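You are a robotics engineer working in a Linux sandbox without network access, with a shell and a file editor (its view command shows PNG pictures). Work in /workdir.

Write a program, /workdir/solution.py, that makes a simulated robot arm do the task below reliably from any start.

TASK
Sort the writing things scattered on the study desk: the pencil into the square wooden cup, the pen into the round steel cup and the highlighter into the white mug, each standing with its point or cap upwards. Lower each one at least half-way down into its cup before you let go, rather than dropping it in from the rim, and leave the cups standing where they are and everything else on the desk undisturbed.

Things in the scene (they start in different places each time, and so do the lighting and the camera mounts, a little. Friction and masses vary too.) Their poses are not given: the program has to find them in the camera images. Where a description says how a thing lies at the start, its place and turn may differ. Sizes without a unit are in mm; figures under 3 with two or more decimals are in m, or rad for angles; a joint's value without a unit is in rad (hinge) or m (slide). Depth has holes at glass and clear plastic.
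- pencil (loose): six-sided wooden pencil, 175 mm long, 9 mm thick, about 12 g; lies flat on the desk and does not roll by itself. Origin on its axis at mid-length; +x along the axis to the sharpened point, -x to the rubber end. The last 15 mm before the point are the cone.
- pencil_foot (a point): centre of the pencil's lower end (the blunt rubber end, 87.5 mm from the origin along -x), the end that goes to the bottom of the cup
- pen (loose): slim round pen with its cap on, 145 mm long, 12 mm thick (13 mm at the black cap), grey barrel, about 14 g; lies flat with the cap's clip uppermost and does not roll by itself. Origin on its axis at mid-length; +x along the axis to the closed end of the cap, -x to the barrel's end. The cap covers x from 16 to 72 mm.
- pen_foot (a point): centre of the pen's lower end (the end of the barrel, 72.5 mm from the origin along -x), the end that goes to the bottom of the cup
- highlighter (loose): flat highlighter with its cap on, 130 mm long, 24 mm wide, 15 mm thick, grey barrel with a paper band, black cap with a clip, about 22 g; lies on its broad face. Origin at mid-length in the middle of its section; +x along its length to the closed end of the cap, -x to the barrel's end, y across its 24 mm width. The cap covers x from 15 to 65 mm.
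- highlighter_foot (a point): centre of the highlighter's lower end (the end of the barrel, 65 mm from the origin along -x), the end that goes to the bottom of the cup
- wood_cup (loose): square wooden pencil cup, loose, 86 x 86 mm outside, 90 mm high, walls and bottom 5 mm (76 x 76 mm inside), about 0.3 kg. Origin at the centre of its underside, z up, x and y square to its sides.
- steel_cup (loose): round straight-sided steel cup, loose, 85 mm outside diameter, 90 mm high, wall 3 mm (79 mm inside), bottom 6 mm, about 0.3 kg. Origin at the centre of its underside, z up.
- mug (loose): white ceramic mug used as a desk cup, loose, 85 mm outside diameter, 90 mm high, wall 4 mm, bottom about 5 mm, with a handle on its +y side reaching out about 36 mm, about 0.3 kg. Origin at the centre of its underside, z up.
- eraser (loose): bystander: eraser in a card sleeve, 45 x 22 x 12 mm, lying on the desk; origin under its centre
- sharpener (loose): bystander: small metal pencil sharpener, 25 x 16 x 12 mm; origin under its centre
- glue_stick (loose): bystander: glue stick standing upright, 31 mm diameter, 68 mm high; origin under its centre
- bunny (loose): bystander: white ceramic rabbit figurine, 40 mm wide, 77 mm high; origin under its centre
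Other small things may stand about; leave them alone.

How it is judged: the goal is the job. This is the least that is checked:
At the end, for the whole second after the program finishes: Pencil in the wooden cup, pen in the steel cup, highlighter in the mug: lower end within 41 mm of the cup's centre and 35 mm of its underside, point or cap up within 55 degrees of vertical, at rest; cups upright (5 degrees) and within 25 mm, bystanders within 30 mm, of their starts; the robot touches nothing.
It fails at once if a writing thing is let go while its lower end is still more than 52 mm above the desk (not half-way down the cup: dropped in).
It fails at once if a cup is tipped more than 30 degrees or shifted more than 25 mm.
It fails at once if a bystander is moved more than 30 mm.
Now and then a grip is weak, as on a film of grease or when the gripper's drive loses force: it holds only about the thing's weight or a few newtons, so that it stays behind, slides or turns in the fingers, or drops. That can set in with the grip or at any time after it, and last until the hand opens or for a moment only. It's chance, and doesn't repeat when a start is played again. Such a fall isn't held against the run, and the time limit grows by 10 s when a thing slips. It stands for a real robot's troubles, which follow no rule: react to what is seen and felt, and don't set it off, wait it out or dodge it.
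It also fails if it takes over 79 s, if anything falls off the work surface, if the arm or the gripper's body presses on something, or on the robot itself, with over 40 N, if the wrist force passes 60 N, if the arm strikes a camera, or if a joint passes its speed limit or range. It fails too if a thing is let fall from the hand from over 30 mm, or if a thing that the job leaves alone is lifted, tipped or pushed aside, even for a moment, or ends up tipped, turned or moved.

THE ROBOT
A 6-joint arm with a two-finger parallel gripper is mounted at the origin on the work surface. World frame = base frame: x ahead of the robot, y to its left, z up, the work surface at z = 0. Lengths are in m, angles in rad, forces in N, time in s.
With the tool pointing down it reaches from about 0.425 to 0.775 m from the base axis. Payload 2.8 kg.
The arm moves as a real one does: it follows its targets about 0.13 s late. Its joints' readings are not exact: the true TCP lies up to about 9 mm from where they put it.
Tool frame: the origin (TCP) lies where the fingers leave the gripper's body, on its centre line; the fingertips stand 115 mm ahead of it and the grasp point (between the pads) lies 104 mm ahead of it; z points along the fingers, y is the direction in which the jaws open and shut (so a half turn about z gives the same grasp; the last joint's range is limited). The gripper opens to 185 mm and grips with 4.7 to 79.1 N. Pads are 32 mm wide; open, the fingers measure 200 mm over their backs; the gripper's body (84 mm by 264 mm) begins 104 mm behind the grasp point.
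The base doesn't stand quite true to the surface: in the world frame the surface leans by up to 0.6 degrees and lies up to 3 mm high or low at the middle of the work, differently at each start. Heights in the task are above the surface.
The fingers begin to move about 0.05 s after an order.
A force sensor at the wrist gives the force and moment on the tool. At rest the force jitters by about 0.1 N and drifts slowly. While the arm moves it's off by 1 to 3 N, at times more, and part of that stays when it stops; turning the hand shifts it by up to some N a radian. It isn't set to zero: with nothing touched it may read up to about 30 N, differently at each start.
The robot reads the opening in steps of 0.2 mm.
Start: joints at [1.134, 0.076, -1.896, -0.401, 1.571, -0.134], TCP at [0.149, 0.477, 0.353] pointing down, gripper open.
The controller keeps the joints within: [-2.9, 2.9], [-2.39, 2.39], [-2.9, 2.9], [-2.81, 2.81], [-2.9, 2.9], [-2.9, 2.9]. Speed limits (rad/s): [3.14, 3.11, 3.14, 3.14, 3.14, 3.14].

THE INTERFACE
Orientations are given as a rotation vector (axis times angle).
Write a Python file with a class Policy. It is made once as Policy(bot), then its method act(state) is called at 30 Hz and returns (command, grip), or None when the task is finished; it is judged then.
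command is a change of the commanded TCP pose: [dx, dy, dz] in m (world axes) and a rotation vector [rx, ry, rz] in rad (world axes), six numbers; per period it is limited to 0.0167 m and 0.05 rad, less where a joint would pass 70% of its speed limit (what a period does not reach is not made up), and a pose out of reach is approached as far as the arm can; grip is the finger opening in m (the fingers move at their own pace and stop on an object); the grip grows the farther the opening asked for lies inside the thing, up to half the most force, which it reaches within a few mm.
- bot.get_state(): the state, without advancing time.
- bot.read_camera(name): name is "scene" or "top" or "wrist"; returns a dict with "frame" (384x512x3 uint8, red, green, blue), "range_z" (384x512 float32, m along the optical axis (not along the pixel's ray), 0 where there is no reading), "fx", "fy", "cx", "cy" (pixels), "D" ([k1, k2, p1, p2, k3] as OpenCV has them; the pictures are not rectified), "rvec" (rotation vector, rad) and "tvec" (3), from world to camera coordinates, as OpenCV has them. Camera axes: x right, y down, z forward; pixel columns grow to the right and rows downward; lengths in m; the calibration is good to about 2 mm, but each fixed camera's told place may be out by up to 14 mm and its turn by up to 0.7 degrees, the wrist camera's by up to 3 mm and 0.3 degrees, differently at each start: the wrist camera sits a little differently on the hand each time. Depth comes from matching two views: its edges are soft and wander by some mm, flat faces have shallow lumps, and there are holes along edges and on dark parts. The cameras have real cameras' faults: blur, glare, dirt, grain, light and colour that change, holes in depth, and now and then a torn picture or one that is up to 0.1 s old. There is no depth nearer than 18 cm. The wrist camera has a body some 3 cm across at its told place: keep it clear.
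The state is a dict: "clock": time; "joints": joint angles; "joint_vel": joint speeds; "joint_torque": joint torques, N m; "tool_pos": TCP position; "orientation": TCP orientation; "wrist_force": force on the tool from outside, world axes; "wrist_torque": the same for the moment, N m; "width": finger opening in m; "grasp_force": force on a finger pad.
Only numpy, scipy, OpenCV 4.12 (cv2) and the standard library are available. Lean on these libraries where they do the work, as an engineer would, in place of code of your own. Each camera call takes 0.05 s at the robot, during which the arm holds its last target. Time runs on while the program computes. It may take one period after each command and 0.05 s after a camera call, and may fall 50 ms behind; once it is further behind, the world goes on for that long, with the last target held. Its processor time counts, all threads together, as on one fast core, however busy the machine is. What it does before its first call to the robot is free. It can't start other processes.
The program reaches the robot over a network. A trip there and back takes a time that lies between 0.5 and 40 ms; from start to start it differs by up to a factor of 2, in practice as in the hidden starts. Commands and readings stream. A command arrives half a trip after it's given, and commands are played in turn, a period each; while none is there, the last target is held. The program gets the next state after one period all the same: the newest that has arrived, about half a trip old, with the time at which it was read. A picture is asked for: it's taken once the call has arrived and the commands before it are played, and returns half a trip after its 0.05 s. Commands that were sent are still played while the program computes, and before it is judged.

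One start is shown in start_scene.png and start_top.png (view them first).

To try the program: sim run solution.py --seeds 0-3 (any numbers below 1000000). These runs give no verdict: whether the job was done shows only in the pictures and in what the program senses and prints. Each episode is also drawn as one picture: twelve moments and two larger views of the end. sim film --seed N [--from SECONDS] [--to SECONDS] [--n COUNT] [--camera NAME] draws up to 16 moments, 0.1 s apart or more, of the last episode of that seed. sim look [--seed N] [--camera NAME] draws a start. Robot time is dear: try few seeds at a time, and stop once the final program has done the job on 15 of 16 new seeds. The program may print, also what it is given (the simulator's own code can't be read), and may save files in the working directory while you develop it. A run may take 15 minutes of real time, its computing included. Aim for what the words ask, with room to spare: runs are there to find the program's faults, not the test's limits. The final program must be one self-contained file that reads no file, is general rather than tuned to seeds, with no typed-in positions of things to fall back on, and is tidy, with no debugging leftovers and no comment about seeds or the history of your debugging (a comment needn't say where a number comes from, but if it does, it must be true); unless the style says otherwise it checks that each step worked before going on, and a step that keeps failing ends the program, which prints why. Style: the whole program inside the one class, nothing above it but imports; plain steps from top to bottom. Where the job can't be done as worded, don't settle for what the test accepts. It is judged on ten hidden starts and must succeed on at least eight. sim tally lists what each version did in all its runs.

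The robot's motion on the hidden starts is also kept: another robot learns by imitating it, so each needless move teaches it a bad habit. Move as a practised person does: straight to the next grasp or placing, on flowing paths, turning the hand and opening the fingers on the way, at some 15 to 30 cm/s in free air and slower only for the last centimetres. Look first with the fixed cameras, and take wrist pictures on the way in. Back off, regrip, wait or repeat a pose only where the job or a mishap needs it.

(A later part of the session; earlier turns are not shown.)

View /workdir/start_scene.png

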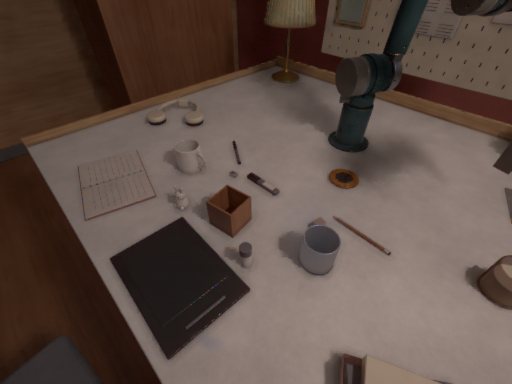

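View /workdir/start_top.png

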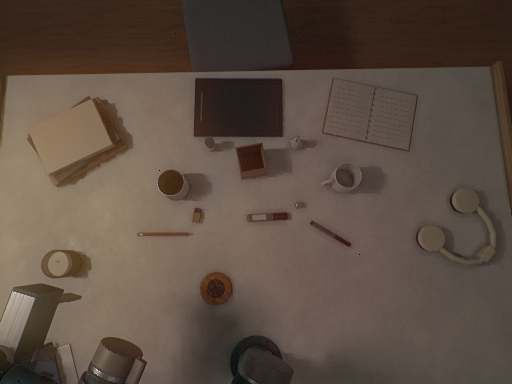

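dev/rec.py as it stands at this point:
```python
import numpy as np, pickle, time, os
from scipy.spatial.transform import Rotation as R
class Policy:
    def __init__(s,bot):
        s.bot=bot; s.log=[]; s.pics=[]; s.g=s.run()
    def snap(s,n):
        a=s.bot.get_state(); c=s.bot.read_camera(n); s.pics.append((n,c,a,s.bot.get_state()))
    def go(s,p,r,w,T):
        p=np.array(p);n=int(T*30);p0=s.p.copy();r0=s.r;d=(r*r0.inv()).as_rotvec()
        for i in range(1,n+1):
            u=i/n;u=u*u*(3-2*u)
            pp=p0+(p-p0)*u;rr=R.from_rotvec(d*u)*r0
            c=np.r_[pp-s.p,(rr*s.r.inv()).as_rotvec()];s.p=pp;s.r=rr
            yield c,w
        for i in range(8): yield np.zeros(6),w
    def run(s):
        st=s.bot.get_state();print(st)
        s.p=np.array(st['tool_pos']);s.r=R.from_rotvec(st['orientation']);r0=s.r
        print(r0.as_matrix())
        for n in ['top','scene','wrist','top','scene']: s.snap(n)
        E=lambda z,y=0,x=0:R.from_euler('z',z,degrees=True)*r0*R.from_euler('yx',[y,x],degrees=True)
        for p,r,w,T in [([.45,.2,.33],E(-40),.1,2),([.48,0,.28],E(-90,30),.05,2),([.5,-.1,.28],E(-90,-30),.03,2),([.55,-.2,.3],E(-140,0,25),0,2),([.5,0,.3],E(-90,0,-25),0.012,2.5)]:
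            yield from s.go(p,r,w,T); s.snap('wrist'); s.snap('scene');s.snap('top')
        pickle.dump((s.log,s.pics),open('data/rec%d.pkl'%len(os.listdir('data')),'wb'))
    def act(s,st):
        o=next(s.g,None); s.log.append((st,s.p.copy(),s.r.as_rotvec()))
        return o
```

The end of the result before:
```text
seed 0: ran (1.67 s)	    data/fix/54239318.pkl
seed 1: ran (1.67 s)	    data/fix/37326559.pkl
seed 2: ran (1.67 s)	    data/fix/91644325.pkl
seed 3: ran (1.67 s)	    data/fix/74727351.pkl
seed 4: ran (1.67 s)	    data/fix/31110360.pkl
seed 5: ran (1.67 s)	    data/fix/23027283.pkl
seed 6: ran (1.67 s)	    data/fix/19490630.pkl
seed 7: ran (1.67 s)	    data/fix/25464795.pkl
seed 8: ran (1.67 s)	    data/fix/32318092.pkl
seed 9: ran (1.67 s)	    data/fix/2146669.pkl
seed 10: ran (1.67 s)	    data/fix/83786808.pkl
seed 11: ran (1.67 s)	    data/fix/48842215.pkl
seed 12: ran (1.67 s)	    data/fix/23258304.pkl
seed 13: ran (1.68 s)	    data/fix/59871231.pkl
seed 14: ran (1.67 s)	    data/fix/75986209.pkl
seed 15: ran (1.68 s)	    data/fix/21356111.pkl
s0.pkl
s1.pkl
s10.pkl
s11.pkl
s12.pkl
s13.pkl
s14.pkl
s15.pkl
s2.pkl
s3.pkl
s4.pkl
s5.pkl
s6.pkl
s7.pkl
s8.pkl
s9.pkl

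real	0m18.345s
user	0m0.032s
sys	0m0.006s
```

```bash
cd /workdir; cat > dev/u.py <<'E'
import pickle,numpy as np,cv2
from scipy.spatial.transform import Rotation as R
np.set_printoptions(precision=4,suppress=True,linewidth=150)
def K(c): return np.array([[c['fx'],0,c['cx']],[0,c['fy'],c['cy']],[0,0,1.]])
def cloud(c):
    g=np.mgrid[:384,:512][::-1].reshape(2,-1).T.astype('f4')
    n=cv2.undistortPoints(g[:,None],K(c),np.array(c['D']))[:,0]
    z=c['range_z'].ravel();P=np.c_[n,np.ones(len(n))]*z[:,None]
    Rc=R.from_rotvec(np.ravel(c['rvec'])).as_matrix()
    return (P-np.ravel(c['tvec']))@Rc,z>0
def plane(P,ok):
    m=ok&(P[:,0]>.2)&(P[:,0]<.75)&(abs(P[:,1])<.5)&(abs(P[:,2])<.04);Q=P[m][::7];k=np.ones(len(Q),bool)
    for t in(.015,.008,.004,.003):
        w=np.linalg.lstsq(np.c_[Q[k,:2],np.ones(k.sum())],Q[k,2],rcond=None)[0];r=Q[:,2]-Q[:,:2]@w[:2]-w[2];k=abs(r)<t
    return w,r[k].std()
def ortho(c,w,img,res=.002,h=0.005):
    X,Y=np.meshgrid(np.arange(.85,.2,-res),np.arange(.5,-.5,-res),indexing='ij')
    P=np.stack([X,Y,w[0]*X+w[1]*Y+w[2]+h],-1).reshape(-1,3)
    uv=cv2.projectPoints(P,np.array(c['rvec']),np.array(c['tvec']),K(c),np.array(c['D']))[0].reshape(*X.shape,2).astype('f4')
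    return cv2.remap(img,uv,None,cv2.INTER_LINEAR)
E
cat > dev/b.py <<'E'
from u import *
rows=[]
for s in range(16):
    st,d=pickle.load(open(f'data/fix/s{s}.pkl','rb'));row=[]
    for n,c in d[:2]:
        P,ok=cloud(c);w,sd=plane(P,ok);print(s,n,w,round(sd,4),c['fx'],end=' ')
        H=np.where(ok,P[:,2]-P[:,:2]@w[:2]-w[2],-1).reshape(384,512)
        hc=cv2.applyColorMap(np.clip((H+.005)*255/.025,0,255).astype('u1'),2);hc[H<-.5]=0
        row+=[ortho(c,w,c['frame'][...,::-1].copy()),ortho(c,w,hc)]
    print();rows.append(np.hstack(row))
for i in range(4):cv2.imwrite(f'm{i}.png',np.vstack(rows[i*4:i*4+4]))
cv2.imwrite('m.png',np.vstack([np.hstack([r[:,:500] for r in rows[i*4:i*4+4]]) for i in range(4)]))
E
python3 dev/b.py
```

View /workdir/m0.png

View /workdir/m.png

```text
0 top [-0.0016  0.0077  0.0095] 0.0016 368.656 0 scene [-0.0081  0.0135  0.0133] 0.0013 263.04 
1 top [-0.0082  0.0077 -0.0057] 0.0017 368.656 1 scene [-0.0071  0.0036 -0.0025] 0.0012 263.04 
2 top [0.0062 0.0097 0.0088] 0.0017 368.656 2 scene [ 0.0009  0.0169 -0.0113] 0.0013 263.04 
3 top [ 0.0081 -0.0054 -0.0051] 0.0016 368.656 3 scene [ 0.0134 -0.0013 -0.0118] 0.0012 263.04 
4 top [-0.0084  0.0011 -0.0071] 0.0017 368.656 4 scene [-0.0142 -0.0037  0.0202] 0.0012 263.04 
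5 top [ 0.0001  0.0085 -0.0092] 0.0017 368.656 5 scene [-0.0047  0.0022  0.0098] 0.0013 263.04 
6 top [-0.0047 -0.0047  0.0053] 0.0016 368.656 6 scene [-0.0018  0.0045  0.0076] 0.0013 263.04 
7 top [ 0.0145  0.0078 -0.0075] 0.0017 368.656 7 scene [-0.0015  0.0111  0.0037] 0.0012 263.04 
8 top [-0.0026 -0.0031  0.0067] 0.0016 368.656 8 scene [ 0.0036 -0.0088 -0.004 ] 0.0012 263.04 
9 top [-0.0044 -0.0046  0.0011] 0.0017 368.656 9 scene [-0.0036  0.0051 -0.0009] 0.0012 263.04 
10 top [-0.0075  0.0131  0.0029] 0.0016 368.656 10 scene [-0.0011  0.0101  0.0008] 0.0013 263.04 
11 top [ 0.0013 -0.0051 -0.004 ] 0.0017 368.656 11 scene [-0.0016 -0.0063 -0.0015] 0.0013 263.04 
12 top [ 0.0126  0.0013 -0.0125] 0.0016 368.656 12 scene [ 0.014  -0.0109 -0.0129] 0.0013 263.04 
13 top [0.0076 0.0082 0.0052] 0.0017 368.656 13 scene [-0.0001  0.0018 -0.004 ] 0.0013 263.04 
14 top [ 0.0058 -0.0064 -0.0013] 0.0017 368.656 14 scene [ 0.0068  0.0065 -0.0081] 0.0012 263.04 
15 top [-0.0039  0.0125  0.0036] 0.0016 368.656 15 scene [ 0.0035  0.0157 -0.0141] 0.0012 263.04
```

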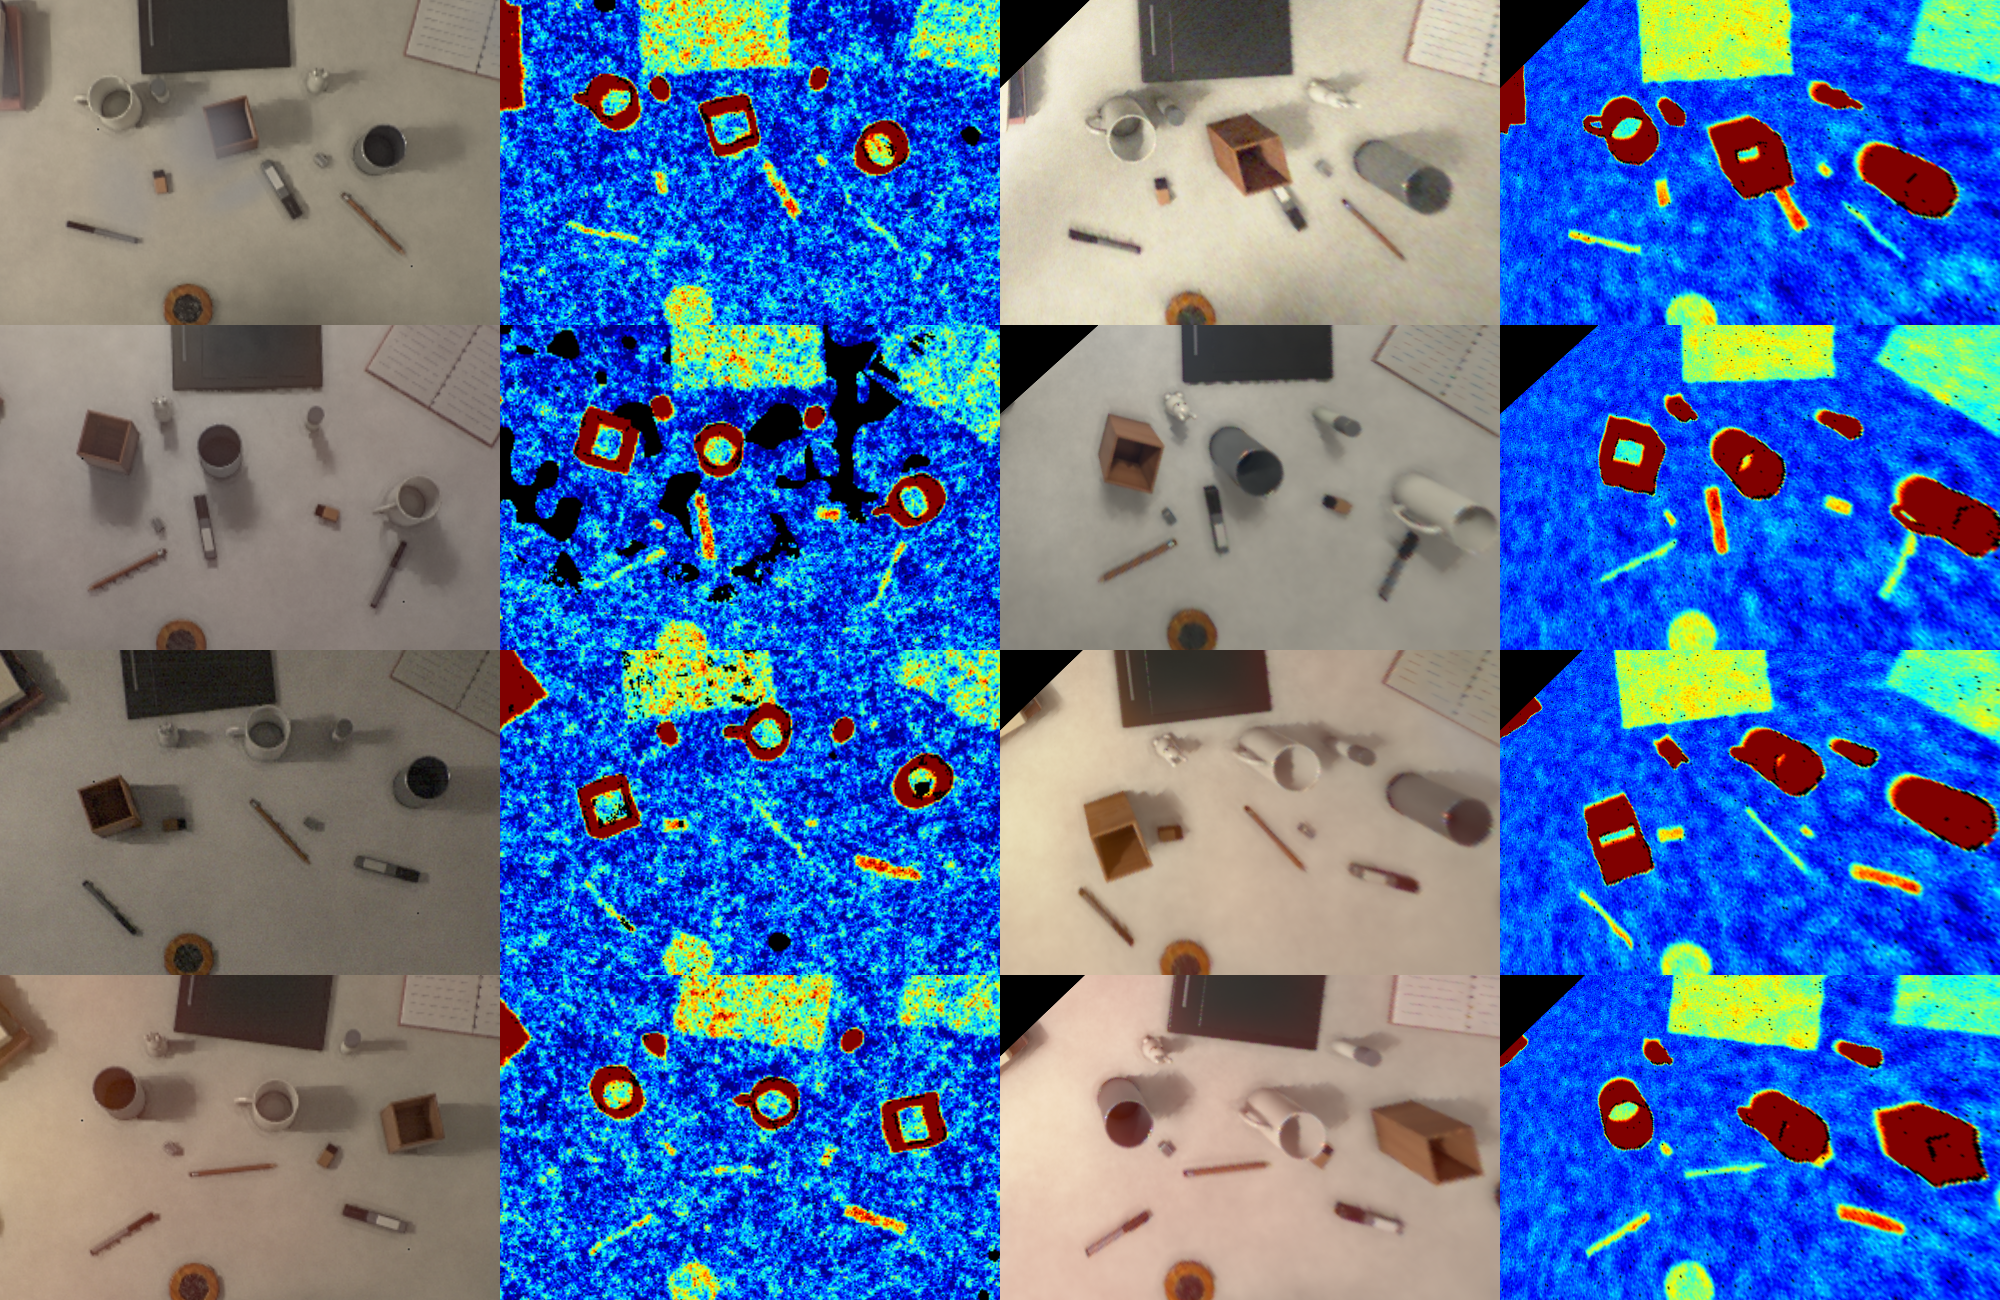

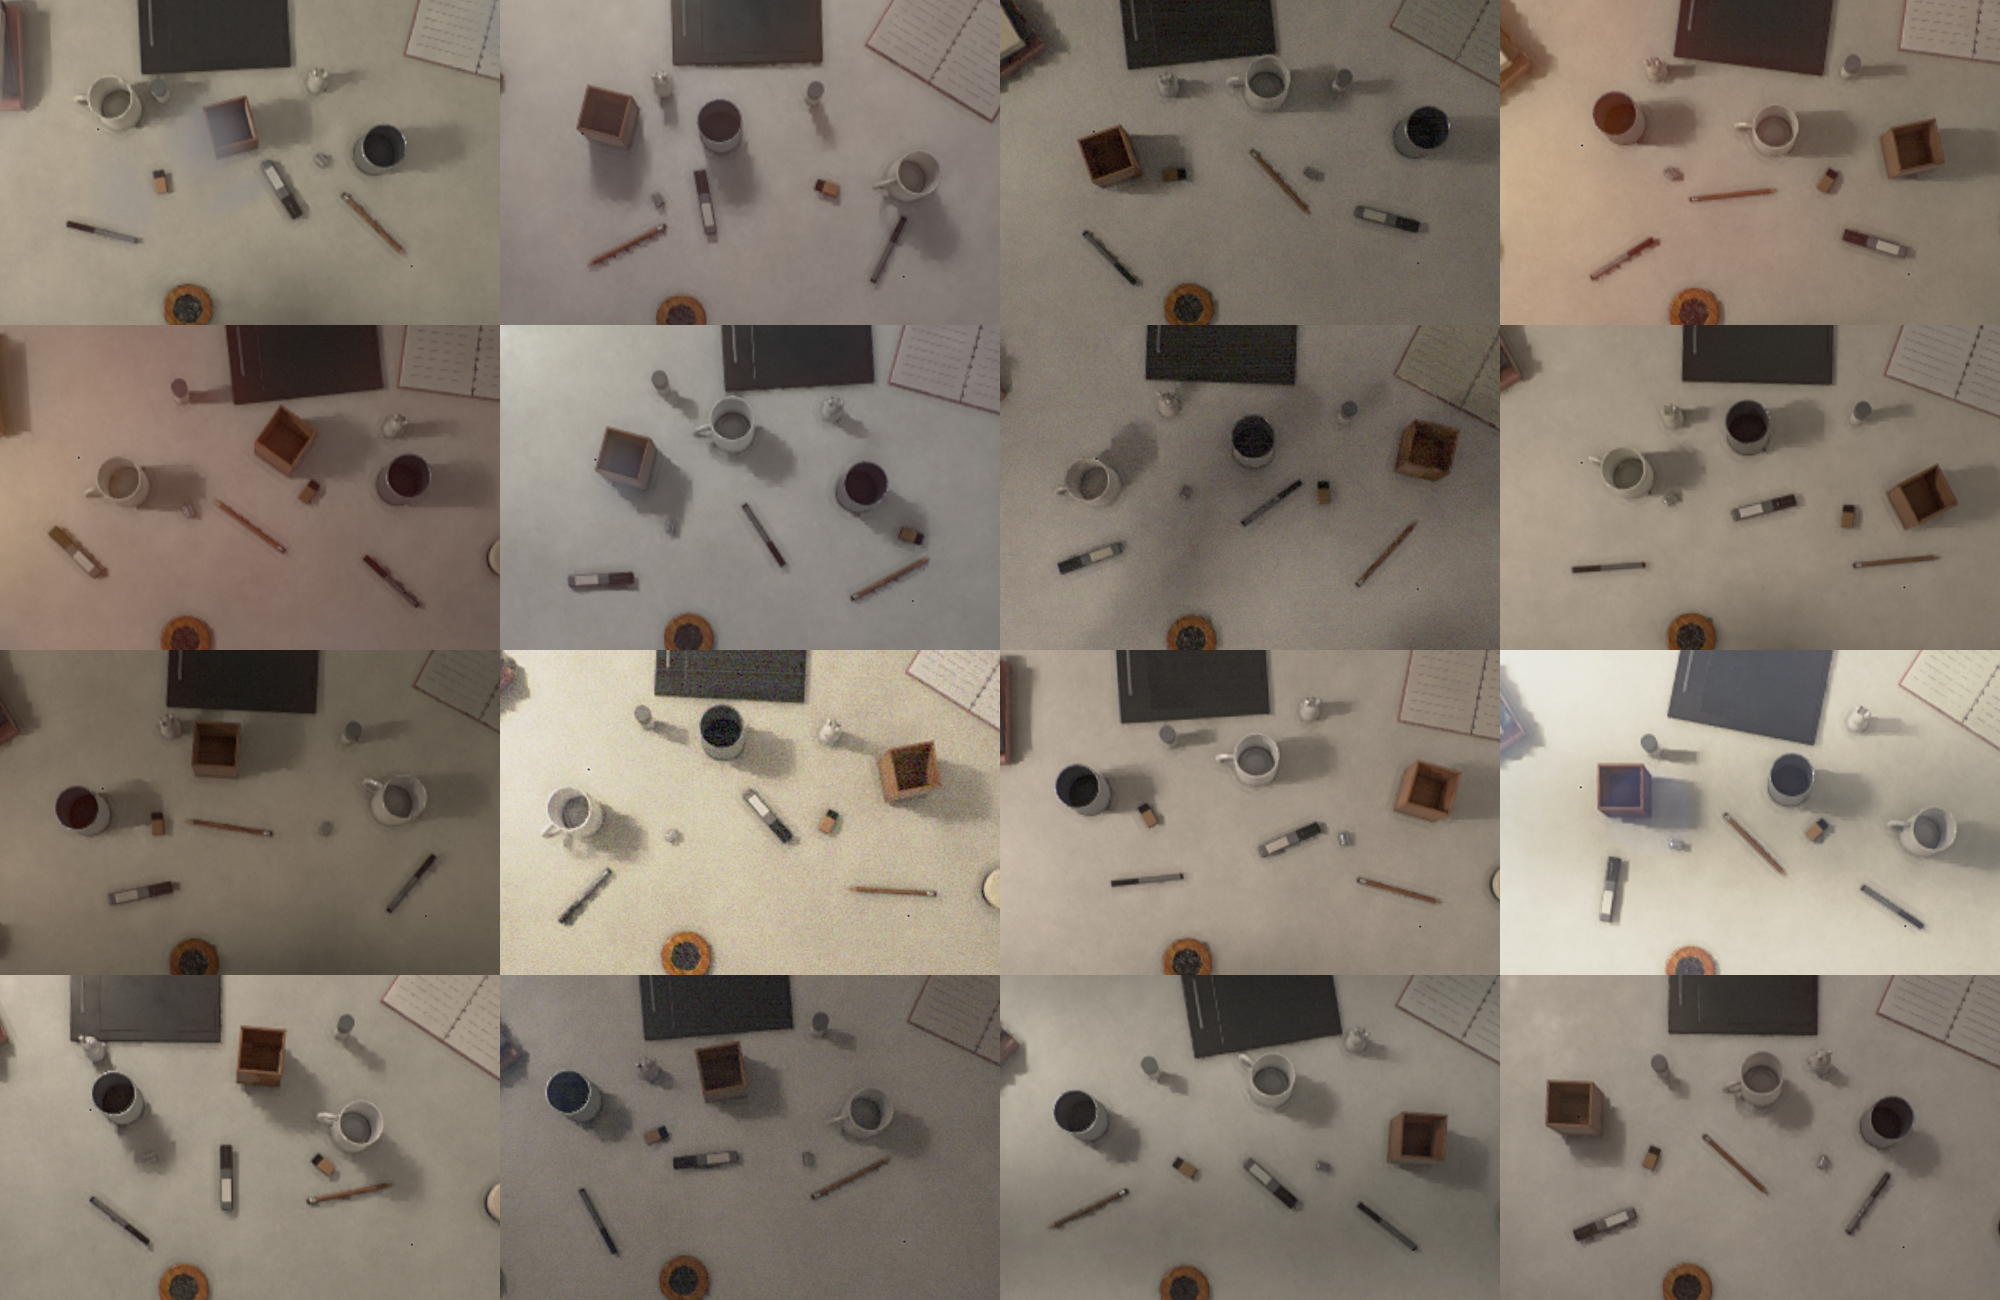

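```bash
cd /workdir; cat > dev/touch.py <<'E'
import numpy as np, pickle, time, os
from scipy.spatial.transform import Rotation as R
exec(open('dev/rec.py').read().replace('class Policy','class B')) if False else None
E
python3 - <<'E'
s=open('dev/rec.py').read()
a=s.index("        for n in ['top'");b=s.index("        pickle.dump")
s=s[:a]+'''        s.snap('wrist')
        O=lambda y,p:R.from_euler('ZYX',[y,-p,180],degrees=True)
        tcp=lambda g,r:np.array(g)-r.apply([0,0,.115])
        for yaw,a in((0,0),(-90,20)):
            r=O(yaw,a)
            yield from s.go(tcp([.45,-.08,.12],r),r,.035,2.5 if a==0 else 1.6); s.snap('wrist');s.snap('wrist')
            yield from s.go(tcp([.45,-.08,.022],r),r,.035,.8); s.snap('wrist')
            f0=s.st['wrist_force'][2]
            while s.st['wrist_force'][2]-f0<6:
                s.p=s.p+[0,0,-.0003]; yield np.r_[0,0,-.0003,0,0,0],.035
            for i in range(10): yield np.zeros(6),.035
            yield from s.go(s.p+[0,0,.03],r,.035,.4)
        r=O(-10,0)
        yield from s.go(tcp([.43,-.08,.06],r),r,.035,1.5)
        r=O(-10,20)
        yield from s.go(tcp([.41,-.08,.03],r),r,.035,2); s.snap('scene');s.snap('top')
'''+s[b:].replace("o=next","s.st=st;o=next")
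open('dev/touch.py','w').write(s)
E
sim run dev/touch.py --seeds 1 | grep -v '^    '
cat > dev/c.py <<'E'
from u import *
log,pics=pickle.load(open('data/rec1.pkl','rb'))
for n,c,a,b in pics:
    if n!='wrist':continue
    P,ok=cloud(c);w,sd=plane(P,ok) if a['clock']>1 else (np.zeros(3),0);print(a['clock'],w,sd,w@[.45,-.08,1])
f0=log[80][0]['wrist_force']
for st,p,r in log[100:]:
    Rm=R.from_rotvec(st['orientation']).as_matrix();z=st['tool_pos'][2]+Rm[2,2]*.115-abs(Rm[2,0])*.016
    Rc=R.from_rotvec(r).as_matrix();zc=p[2]+Rc[2,2]*.115-abs(Rc[2,0])*.016
    if z<.008:print(round(st['clock'],3),'%.1f %.1f'%(z*1e3,zc*1e3),st['wrist_force']-f0)
print(log[-1][0],log[-1][1])
E
python3 dev/c.py
```

```text
seed 1: stopped at 17.41 s: the arm or the gripper's body pressed on something with over 40 N (17.41 s)
  peaks (forces smoothed over 0.04 s; joint_speed as a share of its limit): {'wrist_N': 34.05, 'joint_speed': 0.52}
  printed:
seed 1 drawn, picture: /workdir/pics/film_18_1.png
1 run
Traceback (most recent call last):
  File "/workdir/dev/c.py", line 2, in <module>
    log,pics=pickle.load(open('data/rec1.pkl','rb'))
                         ~~~~^^^^^^^^^^^^^^^^^^^^^^
FileNotFoundError: [Errno 2] No such file or directory: 'data/rec1.pkl'
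```

```bash
cd /workdir; sim film --seed 1 --from 15.5 --to 17.4 --n 4 --camera scene;  sim film --seed 1 --from 15.5 --to 17.4 --n 4 --camera top; ls -t pics | head -3
```

View /workdir/pics/film_18_1.png

```text
picture: /workdir/pics/part_0_1.png
picture: /workdir/pics/part_1_1.png
part_1_1.png
part_0_1.png
film_18_1.png
```

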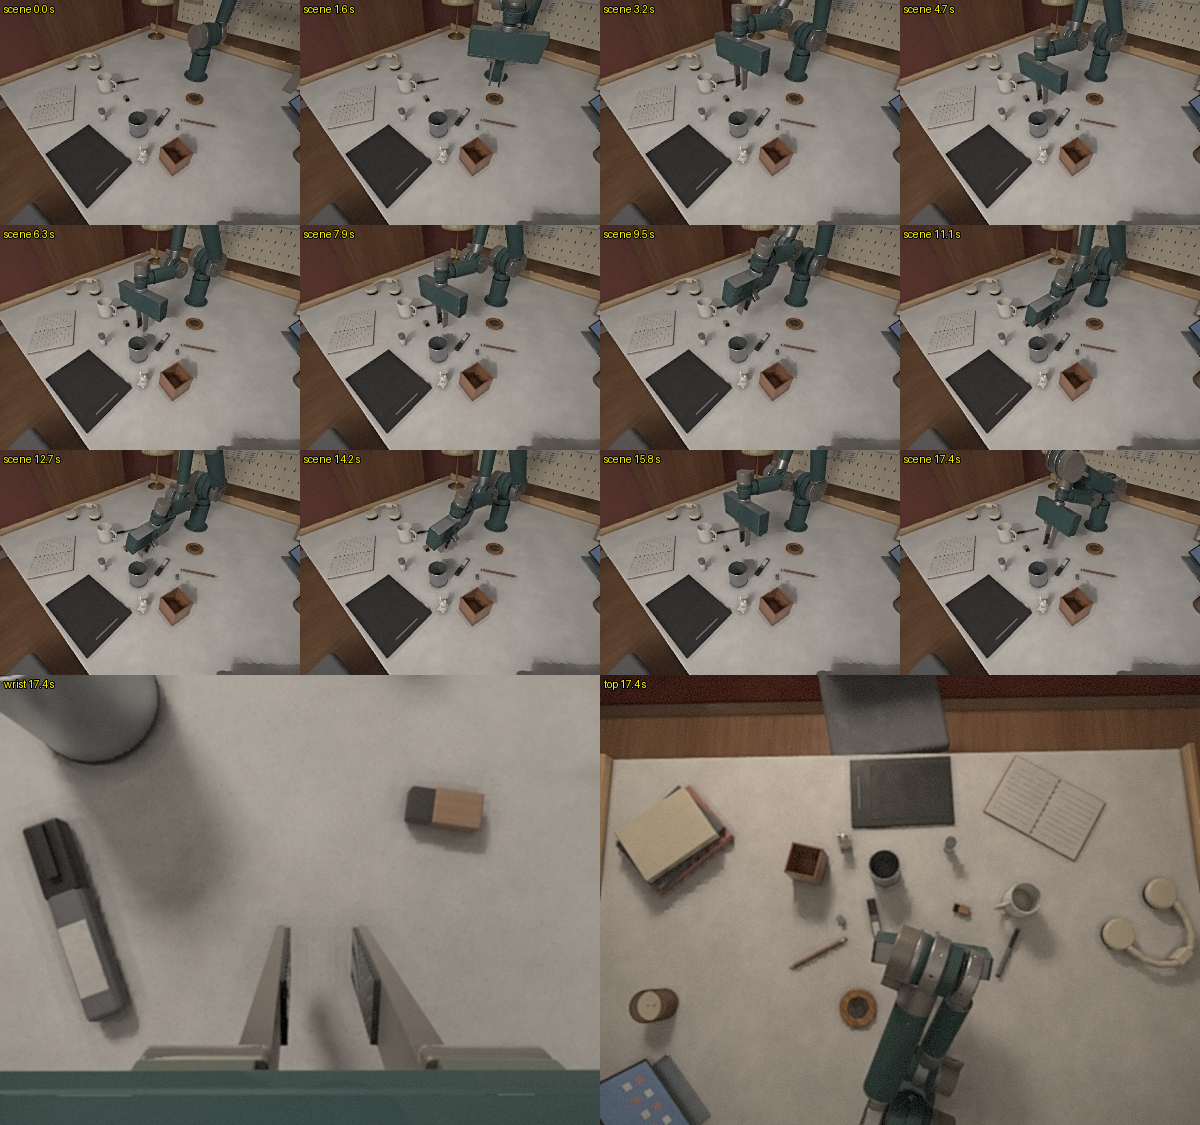

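```bash
cd /workdir; python3 - <<'E'
s=open('dev/touch.py').read()
s=s.replace("        return o\n","        if len(s.log)%100==0 or st['clock']>15.5: pickle.dump(s.log,open('data/log1.pkl','wb'))\n        return o\n")
s=s.replace("        r=O(-10,0)\n","        pickle.dump(s.pics,open('data/pics1.pkl','wb'))\n        r=O(-10,0)\n")
open('dev/touch.py','w').write(s)
E
sim run dev/touch.py --seeds 1 | grep -v '^    '
sed -i "s#^log,pics=.*#log=pickle.load(open('data/log1.pkl','rb'));pics=pickle.load(open('data/pics1.pkl','rb'))#; s/if z<.008/if z<.004/" dev/c.py
sed -i '$d' dev/c.py; echo "for l in log[-45::2]:print(round(l[0]['clock'],2),l[0]['joints'],l[0]['joint_torque'][:4],(l[0]['tool_pos']-l[1])*1e3,l[0]['wrist_force'])" >> dev/c.py
python3 dev/c.py
```

```text
seed 1: stopped at 17.41 s: the arm or the gripper's body pressed on something with over 40 N (17.41 s)
  peaks (forces smoothed over 0.04 s; joint_speed as a share of its limit): {'wrist_N': 34.05, 'joint_speed': 0.52}
  printed:
seed 1 drawn, picture: /workdir/pics/film_19_1.png
1 run
0.0 [0. 0. 0.] 0 0.0
2.8167 [-0.0114  0.0021  0.0059] 0.0007858139498431965 0.000559288985530342
2.875 [-0.0115  0.0021  0.0059] 0.0007787510451677278 0.000557336722428056
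3.9917 [-0.0113  0.0021  0.0059] 0.0006915362392168544 0.0006868530338462308
9.5417 [-0.0129  0.0017  0.0064] 0.0007740918593478096 0.0004265280353146234
9.6 [-0.013   0.0018  0.0064] 0.0007746157122977384 0.0004239142085006005
10.7167 [-0.013   0.0019  0.0066] 0.0006796760276020571 0.0005924954485795426
6.275 3.7 1.6 [-0.2507  0.1155  0.396 ]
6.308 3.4 1.3 [-0.0543  0.0302  0.1822]
6.342 3.1 1.0 [-0.5618  0.3226 -0.0825]
6.375 2.8 0.7 [-0.5146  0.3712  0.0891]
6.408 2.5 0.4 [-0.3018  0.0887  0.3242]
6.442 2.2 0.1 [0.0206 0.255  0.0069]
6.475 1.9 -0.2 [0.2689 0.1213 0.038 ]
6.508 1.6 -0.5 [ 0.278  -0.0677  0.1608]
6.542 1.3 -0.8 [-0.1938  0.2284  0.0612]
6.575 1.0 -1.1 [-0.35    0.4836  0.3901]
6.608 0.7 -1.4 [-0.0263  0.1674 -0.0981]
6.642 0.4 -1.7 [-0.1404 -0.0407  0.1894]
6.675 0.2 -1.7 [-5.1638  1.9456 10.4091]
6.708 0.1 -1.7 [-16.0518   5.1001  27.901 ]
6.742 0.1 -1.7 [-15.3192   4.8482  28.565 ]
6.775 0.1 -1.7 [-14.9295   4.8104  28.1325]
6.808 0.1 -1.7 [-16.0622   5.3777  29.535 ]
6.842 0.1 -1.7 [-16.8524   5.1677  30.102 ]
6.875 0.1 -1.7 [-16.4865   5.384   29.7393]
6.908 0.1 -1.7 [-16.4316   5.1041  29.7164]
6.942 0.1 -1.7 [-16.2713   5.3931  29.4792]
6.975 0.1 -1.7 [-16.7538   5.1219  29.5657]
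7.008 0.1 -1.1 [-16.3832   4.9458  29.5128]
7.042 0.1 0.5 [-16.4597   5.269   29.4369]
7.075 0.1 3.0 [-16.4745   5.2716  29.6836]
7.108 0.1 6.1 [-16.1783   5.4555  29.3283]
7.142 0.2 9.6 [-3.2106  1.6816  9.3327]
7.175 0.3 13.3 [-1.0766  0.5883 -1.3721]
7.208 0.9 17.0 [-0.4835 -0.319  -1.7303]
7.242 2.5 20.5 [-0.1456 -0.4267 -1.9267]
12.408 3.7 1.5 [-0.8439  3.5861 -0.0802]
12.442 3.4 1.2 [-0.4082  3.5018 -0.1021]
12.475 3.1 0.9 [-0.7581  3.7027 -0.203 ]
12.508 2.8 0.6 [-0.7531  3.8406  0.0927]
12.542 2.5 0.3 [-0.8107  3.7872 -0.2676]
12.575 2.2 0.0 [-0.5643  3.8851  0.0185]
12.608 1.9 -0.3 [-0.6201  4.0285 -0.1572]
12.642 1.6 -0.6 [-0.7331  3.802  -0.1773]
12.675 1.3 -0.9 [-0.4255  4.0287  0.1347]
12.708 1.0 -1.2 [-0.5785  3.5823  0.2571]
12.742 0.7 -1.5 [-0.8841  3.4664  0.0367]
12.775 0.4 -1.8 [-0.7227  3.7807 -0.2666]
12.808 0.1 -2.1 [-0.828   4.019   0.2698]
12.842 -0.1 -2.4 [-1.4752  4.3083  3.2165]
12.875 -0.3 -2.4 [-3.5943  5.1937  6.7614]
12.908 -0.4 -2.4 [-6.0369  6.5767 10.8473]
12.942 -0.5 -2.4 [-9.1138  7.853  15.6549]
12.975 -0.6 -2.4 [-10.0014   8.2752  18.2272]
13.008 -0.6 -2.4 [-10.2694   7.9889  18.6199]
13.042 -0.6 -2.4 [-10.0368   7.9744  18.3587]
13.075 -0.6 -2.4 [-10.1504   8.1268  18.248 ]
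13.108 -0.6 -2.4 [-10.1505   7.8598  18.1228]
13.142 -0.6 -2.4 [-10.1005   7.6618  18.1772]
13.175 -0.6 -2.4 [-10.1383   7.6401  17.717 ]
13.208 -0.6 -1.8 [-10.2091   7.6112  18.1365]
13.242 -0.6 -0.2 [-10.1002   7.4022  17.9507]
13.275 -0.6 2.3 [-10.3145   7.5308  17.7614]
13.308 -0.6 5.4 [-9.7576  7.5714 17.7232]
13.342 -0.4 8.9 [-5.9813  6.4555 10.6898]
13.375 0.0 12.6 [1.133  4.7279 1.133 ]
13.408 0.9 16.3 [-0.7481  3.4686 -2.4144]
13.442 2.7 19.8 [-1.476   3.1427 -2.4277]
15.91 [-0.3372  0.3705 -2.4518 -1.267   1.5718 -0.1629] [-4.9282 -4.5062 -1.1491 -8.3062] [ 5.0305 -0.7038  5.2594] [ -0.5497 -10.0981  -4.2012]
15.97 [-0.3383  0.3746 -2.4608 -1.2877  1.5728 -0.1638] [-4.975  -5.5644  0.6937 -8.5395] [ 5.8284 -0.9141  6.2594] [ -0.949  -10.5199  -4.2743]
16.04 [-0.3395  0.3819 -2.4732 -1.3131  1.574  -0.1649] [-5.0187 -7.4502  1.6149 -9.0368] [ 5.9369 -0.8534  6.1098] [ -1.4493 -10.2963  -5.392 ]
16.11 [-0.3409  0.3912 -2.4872 -1.3448  1.5756 -0.1663] [-5.0537 -7.0714  0.9678 -9.1079] [ 6.3595 -0.8932  6.2207] [ -1.649  -10.9902  -5.0344]
16.18 [-0.3426  0.4027 -2.5029 -1.3827  1.5774 -0.1679] [-5.0508 -6.138   0.3584 -9.1815] [ 6.9192 -0.9858  6.5163] [-1.6223 -9.8548 -4.583 ]
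16.24 [-0.3445  0.4166 -2.5205 -1.4262  1.5795 -0.1697] [-5.0815 -5.2986 -0.0445 -9.259 ] [ 7.4213 -1.064   6.7875] [-1.2863 -9.5201 -4.6925]
16.31 [-0.3467  0.4333 -2.5397 -1.4752  1.5819 -0.1717] [-5.0642 -4.5374 -0.401  -9.3825] [ 7.8415 -1.1291  7.0057] [-1.064  -9.7456 -4.7374]
16.38 [-0.349   0.4531 -2.5603 -1.5297  1.5845 -0.1739] [-5.0887 -3.7982 -0.8329 -9.4623] [ 8.1892 -1.1801  7.1661] [ -1.2333 -10.3517  -4.2759]
16.44 [-0.3516  0.4761 -2.5818 -1.5893  1.5874 -0.1762] [-5.1054 -3.0346 -1.2832 -9.5741] [ 8.4742 -1.2263  7.2848] [ -1.2922 -10.0021  -4.7623]
16.51 [-0.3544  0.5027 -2.6041 -1.6539  1.5905 -0.1786] [-5.1145 -2.3639 -1.7977 -9.6585] [ 8.6957 -1.2615  7.3568] [ -1.8081 -10.6424  -5.2531]
16.57 [-0.3573  0.5331 -2.6269 -1.7233  1.5938 -0.1812] [-5.1095 -1.7815 -2.3455 -9.7295] [ 8.8466 -1.29    7.3829] [-1.1323 -9.8847 -5.0673]
16.64 [-0.3604  0.5673 -2.6498 -1.7971  1.5973 -0.1839] [-5.0819 -1.3484 -2.9319 -9.8131] [ 8.9312 -1.3067  7.3563] [ -0.8545 -10.3886  -4.7152]
16.71 [-0.3637  0.6055 -2.6725 -1.8749  1.601  -0.1866] [-5.0691 -1.1111 -3.5735 -9.8628] [ 8.9394 -1.3169  7.2798] [ -1.4257 -10.1061  -5.2244]
16.77 [-0.367   0.6477 -2.6949 -1.9563  1.6048 -0.1893] [-5.0728 -1.146  -4.214  -9.8979] [ 8.8778 -1.3164  7.1532] [ -1.1845 -10.3705  -5.0992]
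16.84 [-0.3705  0.6935 -2.7166 -2.0407  1.6087 -0.1921] [-5.0498 -1.5379 -4.8529 -9.9161] [ 8.7394 -1.301   6.9695] [ -1.0297 -10.0704  -5.5492]
16.91 [-0.374   0.7427 -2.7374 -2.1272  1.6127 -0.1949] [-5.0199 -2.2911 -5.5188 -9.901 ] [ 8.5233 -1.2705  6.7319] [ -1.1629 -10.4697  -5.2896]
16.98 [-0.3776  0.7947 -2.757  -2.2148  1.6167 -0.1976] [-4.9606 -3.4838 -6.1931 -9.867 ] [ 8.2339 -1.2336  6.4328] [ -1.7221 -10.4024  -4.8053]
17.04 [-0.3812  0.8486 -2.7753 -2.3025  1.6208 -0.2003] [-4.9105 -5.1011 -6.8636 -9.8214] [ 7.8684 -1.1824  6.0755] [ -1.6619 -10.3966  -5.22  ]
17.11 [-0.3847  0.9036 -2.7919 -2.3889  1.6248 -0.2029] [-4.8736 -7.0586 -7.559  -9.7274] [ 7.4306 -1.1173  5.665 ] [ -1.6897 -10.0974  -5.0689]
17.18 [-0.3881  0.9586 -2.8069 -2.4727  1.6287 -0.2054] [-4.8194 -9.3512 -8.2103 -9.6255] [ 6.9295 -1.0459  5.2048] [-1.2209 -9.7227 -5.523 ]
17.24 [-0.3914  1.0122 -2.8201 -2.5523  1.6324 -0.2077] [ -4.77   -11.8453  -8.7987  -9.4516] [ 6.3563 -0.9614  4.6908] [ -1.4369 -10.3625  -5.8575]
17.31 [-0.3945  1.0631 -2.8314 -2.6263  1.6359 -0.2099] [ -4.7218 -14.4531  -9.3628  -9.3118] [ 5.7202 -0.8674  4.1332] [ -1.2815 -10.2656  -5.8933]
17.38 [-0.3974  1.1102 -2.8409 -2.6933  1.6391 -0.2118] [ -4.652  -17.0357  -9.8403  -9.1296] [ 5.0261 -0.7615  3.5495] [ -1.7965 -10.5359  -5.8889]
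```

```bash
cd /workdir; cat > dev/d.py <<'E'
from u import *
T=[];T2=[]
for s in range(16):
    st,d=pickle.load(open(f'data/fix/s{s}.pkl','rb'));c=d[-1][1]
    Rt=R.from_rotvec(st['orientation']).as_matrix();p=st['tool_pos']
    Rc=R.from_rotvec(np.ravel(c['rvec'])).as_matrix();C=-Rc.T@np.ravel(c['tvec'])
    P,ok=cloud(c);Q=(P-p)@Rt;m=ok&(Q[:,2]<.125)&(abs(Q[:,0])<.03);Q=Q[m]*1e3
    w=st['width']*500;o=[]
    for sg in(-1,1):
        q=Q[Q[:,1]*sg>0];pad=(abs(q[:,0])<10)&(q[:,2]<108)&(abs(abs(q[:,1])-w)<5)
        fr=(abs(q[:,1])>w+4)&(q[:,2]<108)&(q[:,0]>8)
        o+=[np.median(q[pad,1])-sg*w,np.median(q[fr,0]),np.percentile(q[:,2],97)]
    print(s,Rt.T@(C-p)*1e3,round(c['fx'],1),np.round(o,1),w)
    im=np.zeros((240,480,3),'u1')
    for q in Q[Q[:,1]>0]:
        cv2.circle(im,(int(120+q[0]*4),int((q[2]-70)*4)),0,(255,255,255));cv2.circle(im,(int(320+(q[1]-w)*4),int((q[2]-70)*4)),0,(255,255,255))
    cv2.rectangle(im,(120-64,0),(120+64,180),(0,0,255));cv2.rectangle(im,(320,0),(350,180),(0,0,255));T2.append(im)
    f=cv2.resize(c['frame'][...,::-1],None,fx=3,fy=3,interpolation=cv2.INTER_CUBIC)
    X=np.array([[x,y,.115] for x in(-.016,.016) for y in(-w/1e3,w/1e3)])@Rt.T+p
    for uv in cv2.projectPoints(X,np.array(c['rvec']),np.array(c['tvec']),K(c),np.array(c['D']))[0][:,0]: cv2.circle(f,tuple(int(v*3+1) for v in uv),2,(0,255,0),-1)
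    T.append(np.hstack([f[570:870,200:440],f[570:870,1150:1390]]))
cv2.imwrite('m.png',np.vstack([np.hstack(T[i*4:i*4+4]) for i in range(4)]+[np.hstack(T2[i*4:i*4+4]) for i in range(2)]))
E
python3 dev/d.py
```

View /workdir/m.png

```text
0 [ 85.9115 -14.3045 -95.1867] 348.3 [  0.4  15.4 111.1   0.7  15.6 110.5] 92.2675
1 [ 85.9113 -14.3021 -95.1926] 348.3 [ -2.2  15.5 111.4  -2.3  15.1 110.4] 92.2675
2 [ 85.9103 -14.3034 -95.1916] 348.3 [  0.4  15.1 111.4   0.2  14.7 110.3] 92.2675
3 [ 85.9115 -14.3025 -95.1938] 348.3 [ -0.2  17.5 109.7  -0.2  17.2 110.3] 92.2675
4 [ 85.9119 -14.2995 -95.194 ] 348.3 [  0.2  17.7 112.7  -0.6  18.1 112.3] 92.2675
5 [ 85.911  -14.3049 -95.1873] 348.3 [  0.5  19.8 112.    0.3  19.  111.9] 92.2675
6 [ 85.9121 -14.3058 -95.1903] 348.3 [  0.9  17.  109.1   0.5  16.9 109. ] 92.2675
7 [ 85.9112 -14.301  -95.1946] 348.3 [ -0.6  16.8 111.5  -1.3  16.5 109.8] 92.2675
8 [ 85.9123 -14.3063 -95.1976] 348.3 [ -1.   16.7 110.9  -1.1  15.6 110.5] 92.2675
9 [ 85.9127 -14.3006 -95.1833] 348.3 [  0.9  17.5 111.2   1.3  16.8 110.5] 92.2675
10 [ 85.9112 -14.3021 -95.1947] 348.3 [ -2.2  15.  112.6  -2.1  14.6 112.8] 92.2675
11 [ 85.9116 -14.3003 -95.1937] 348.3 [  1.2  15.3 111.4   0.5  14.9 110.6] 92.2675
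12 [ 85.9109 -14.304  -95.1928] 348.3 [ -0.9  18.2 110.8  -0.4  17.6 110.1] 92.2675
13 [ 85.9121 -14.3026 -95.187 ] 348.3 [  1.4  17.1 110.2   1.6  16.7 110.3] 92.2675
14 [ 85.9128 -14.3067 -95.1958] 348.3 [  0.3  16.1 110.9   0.4  15.7 110.6] 92.2675
15 [ 85.9109 -14.3081 -95.199 ] 348.3 [ -2.6  17.6 109.3  -3.6  15.5 108.4] 92.2675
```

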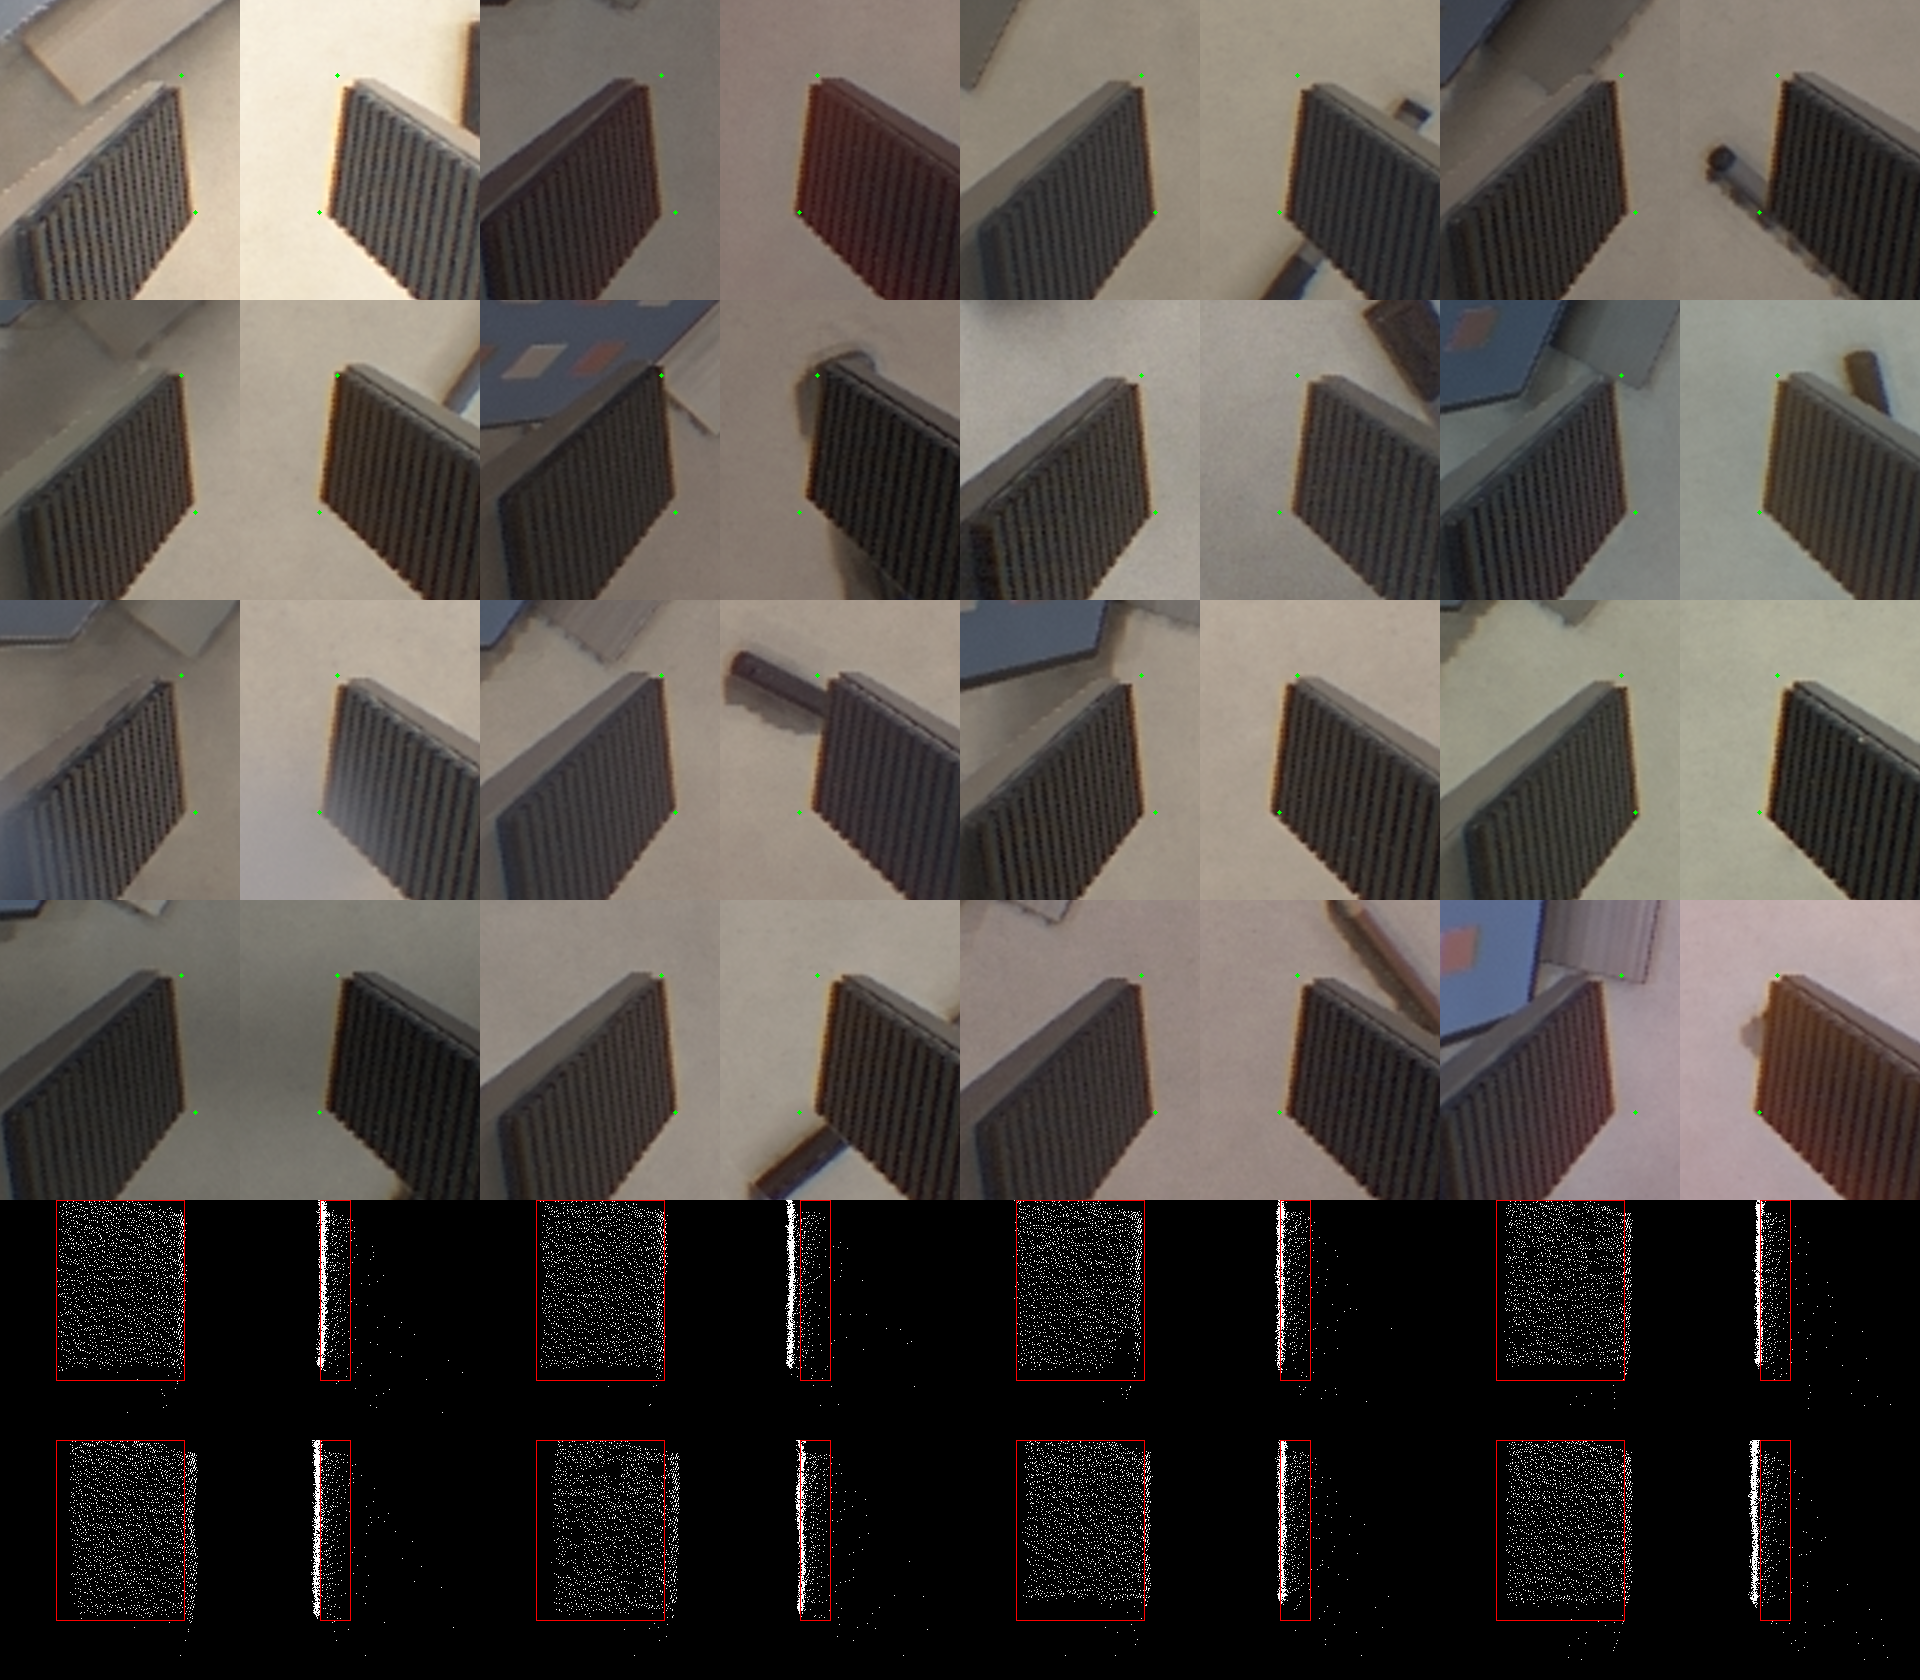

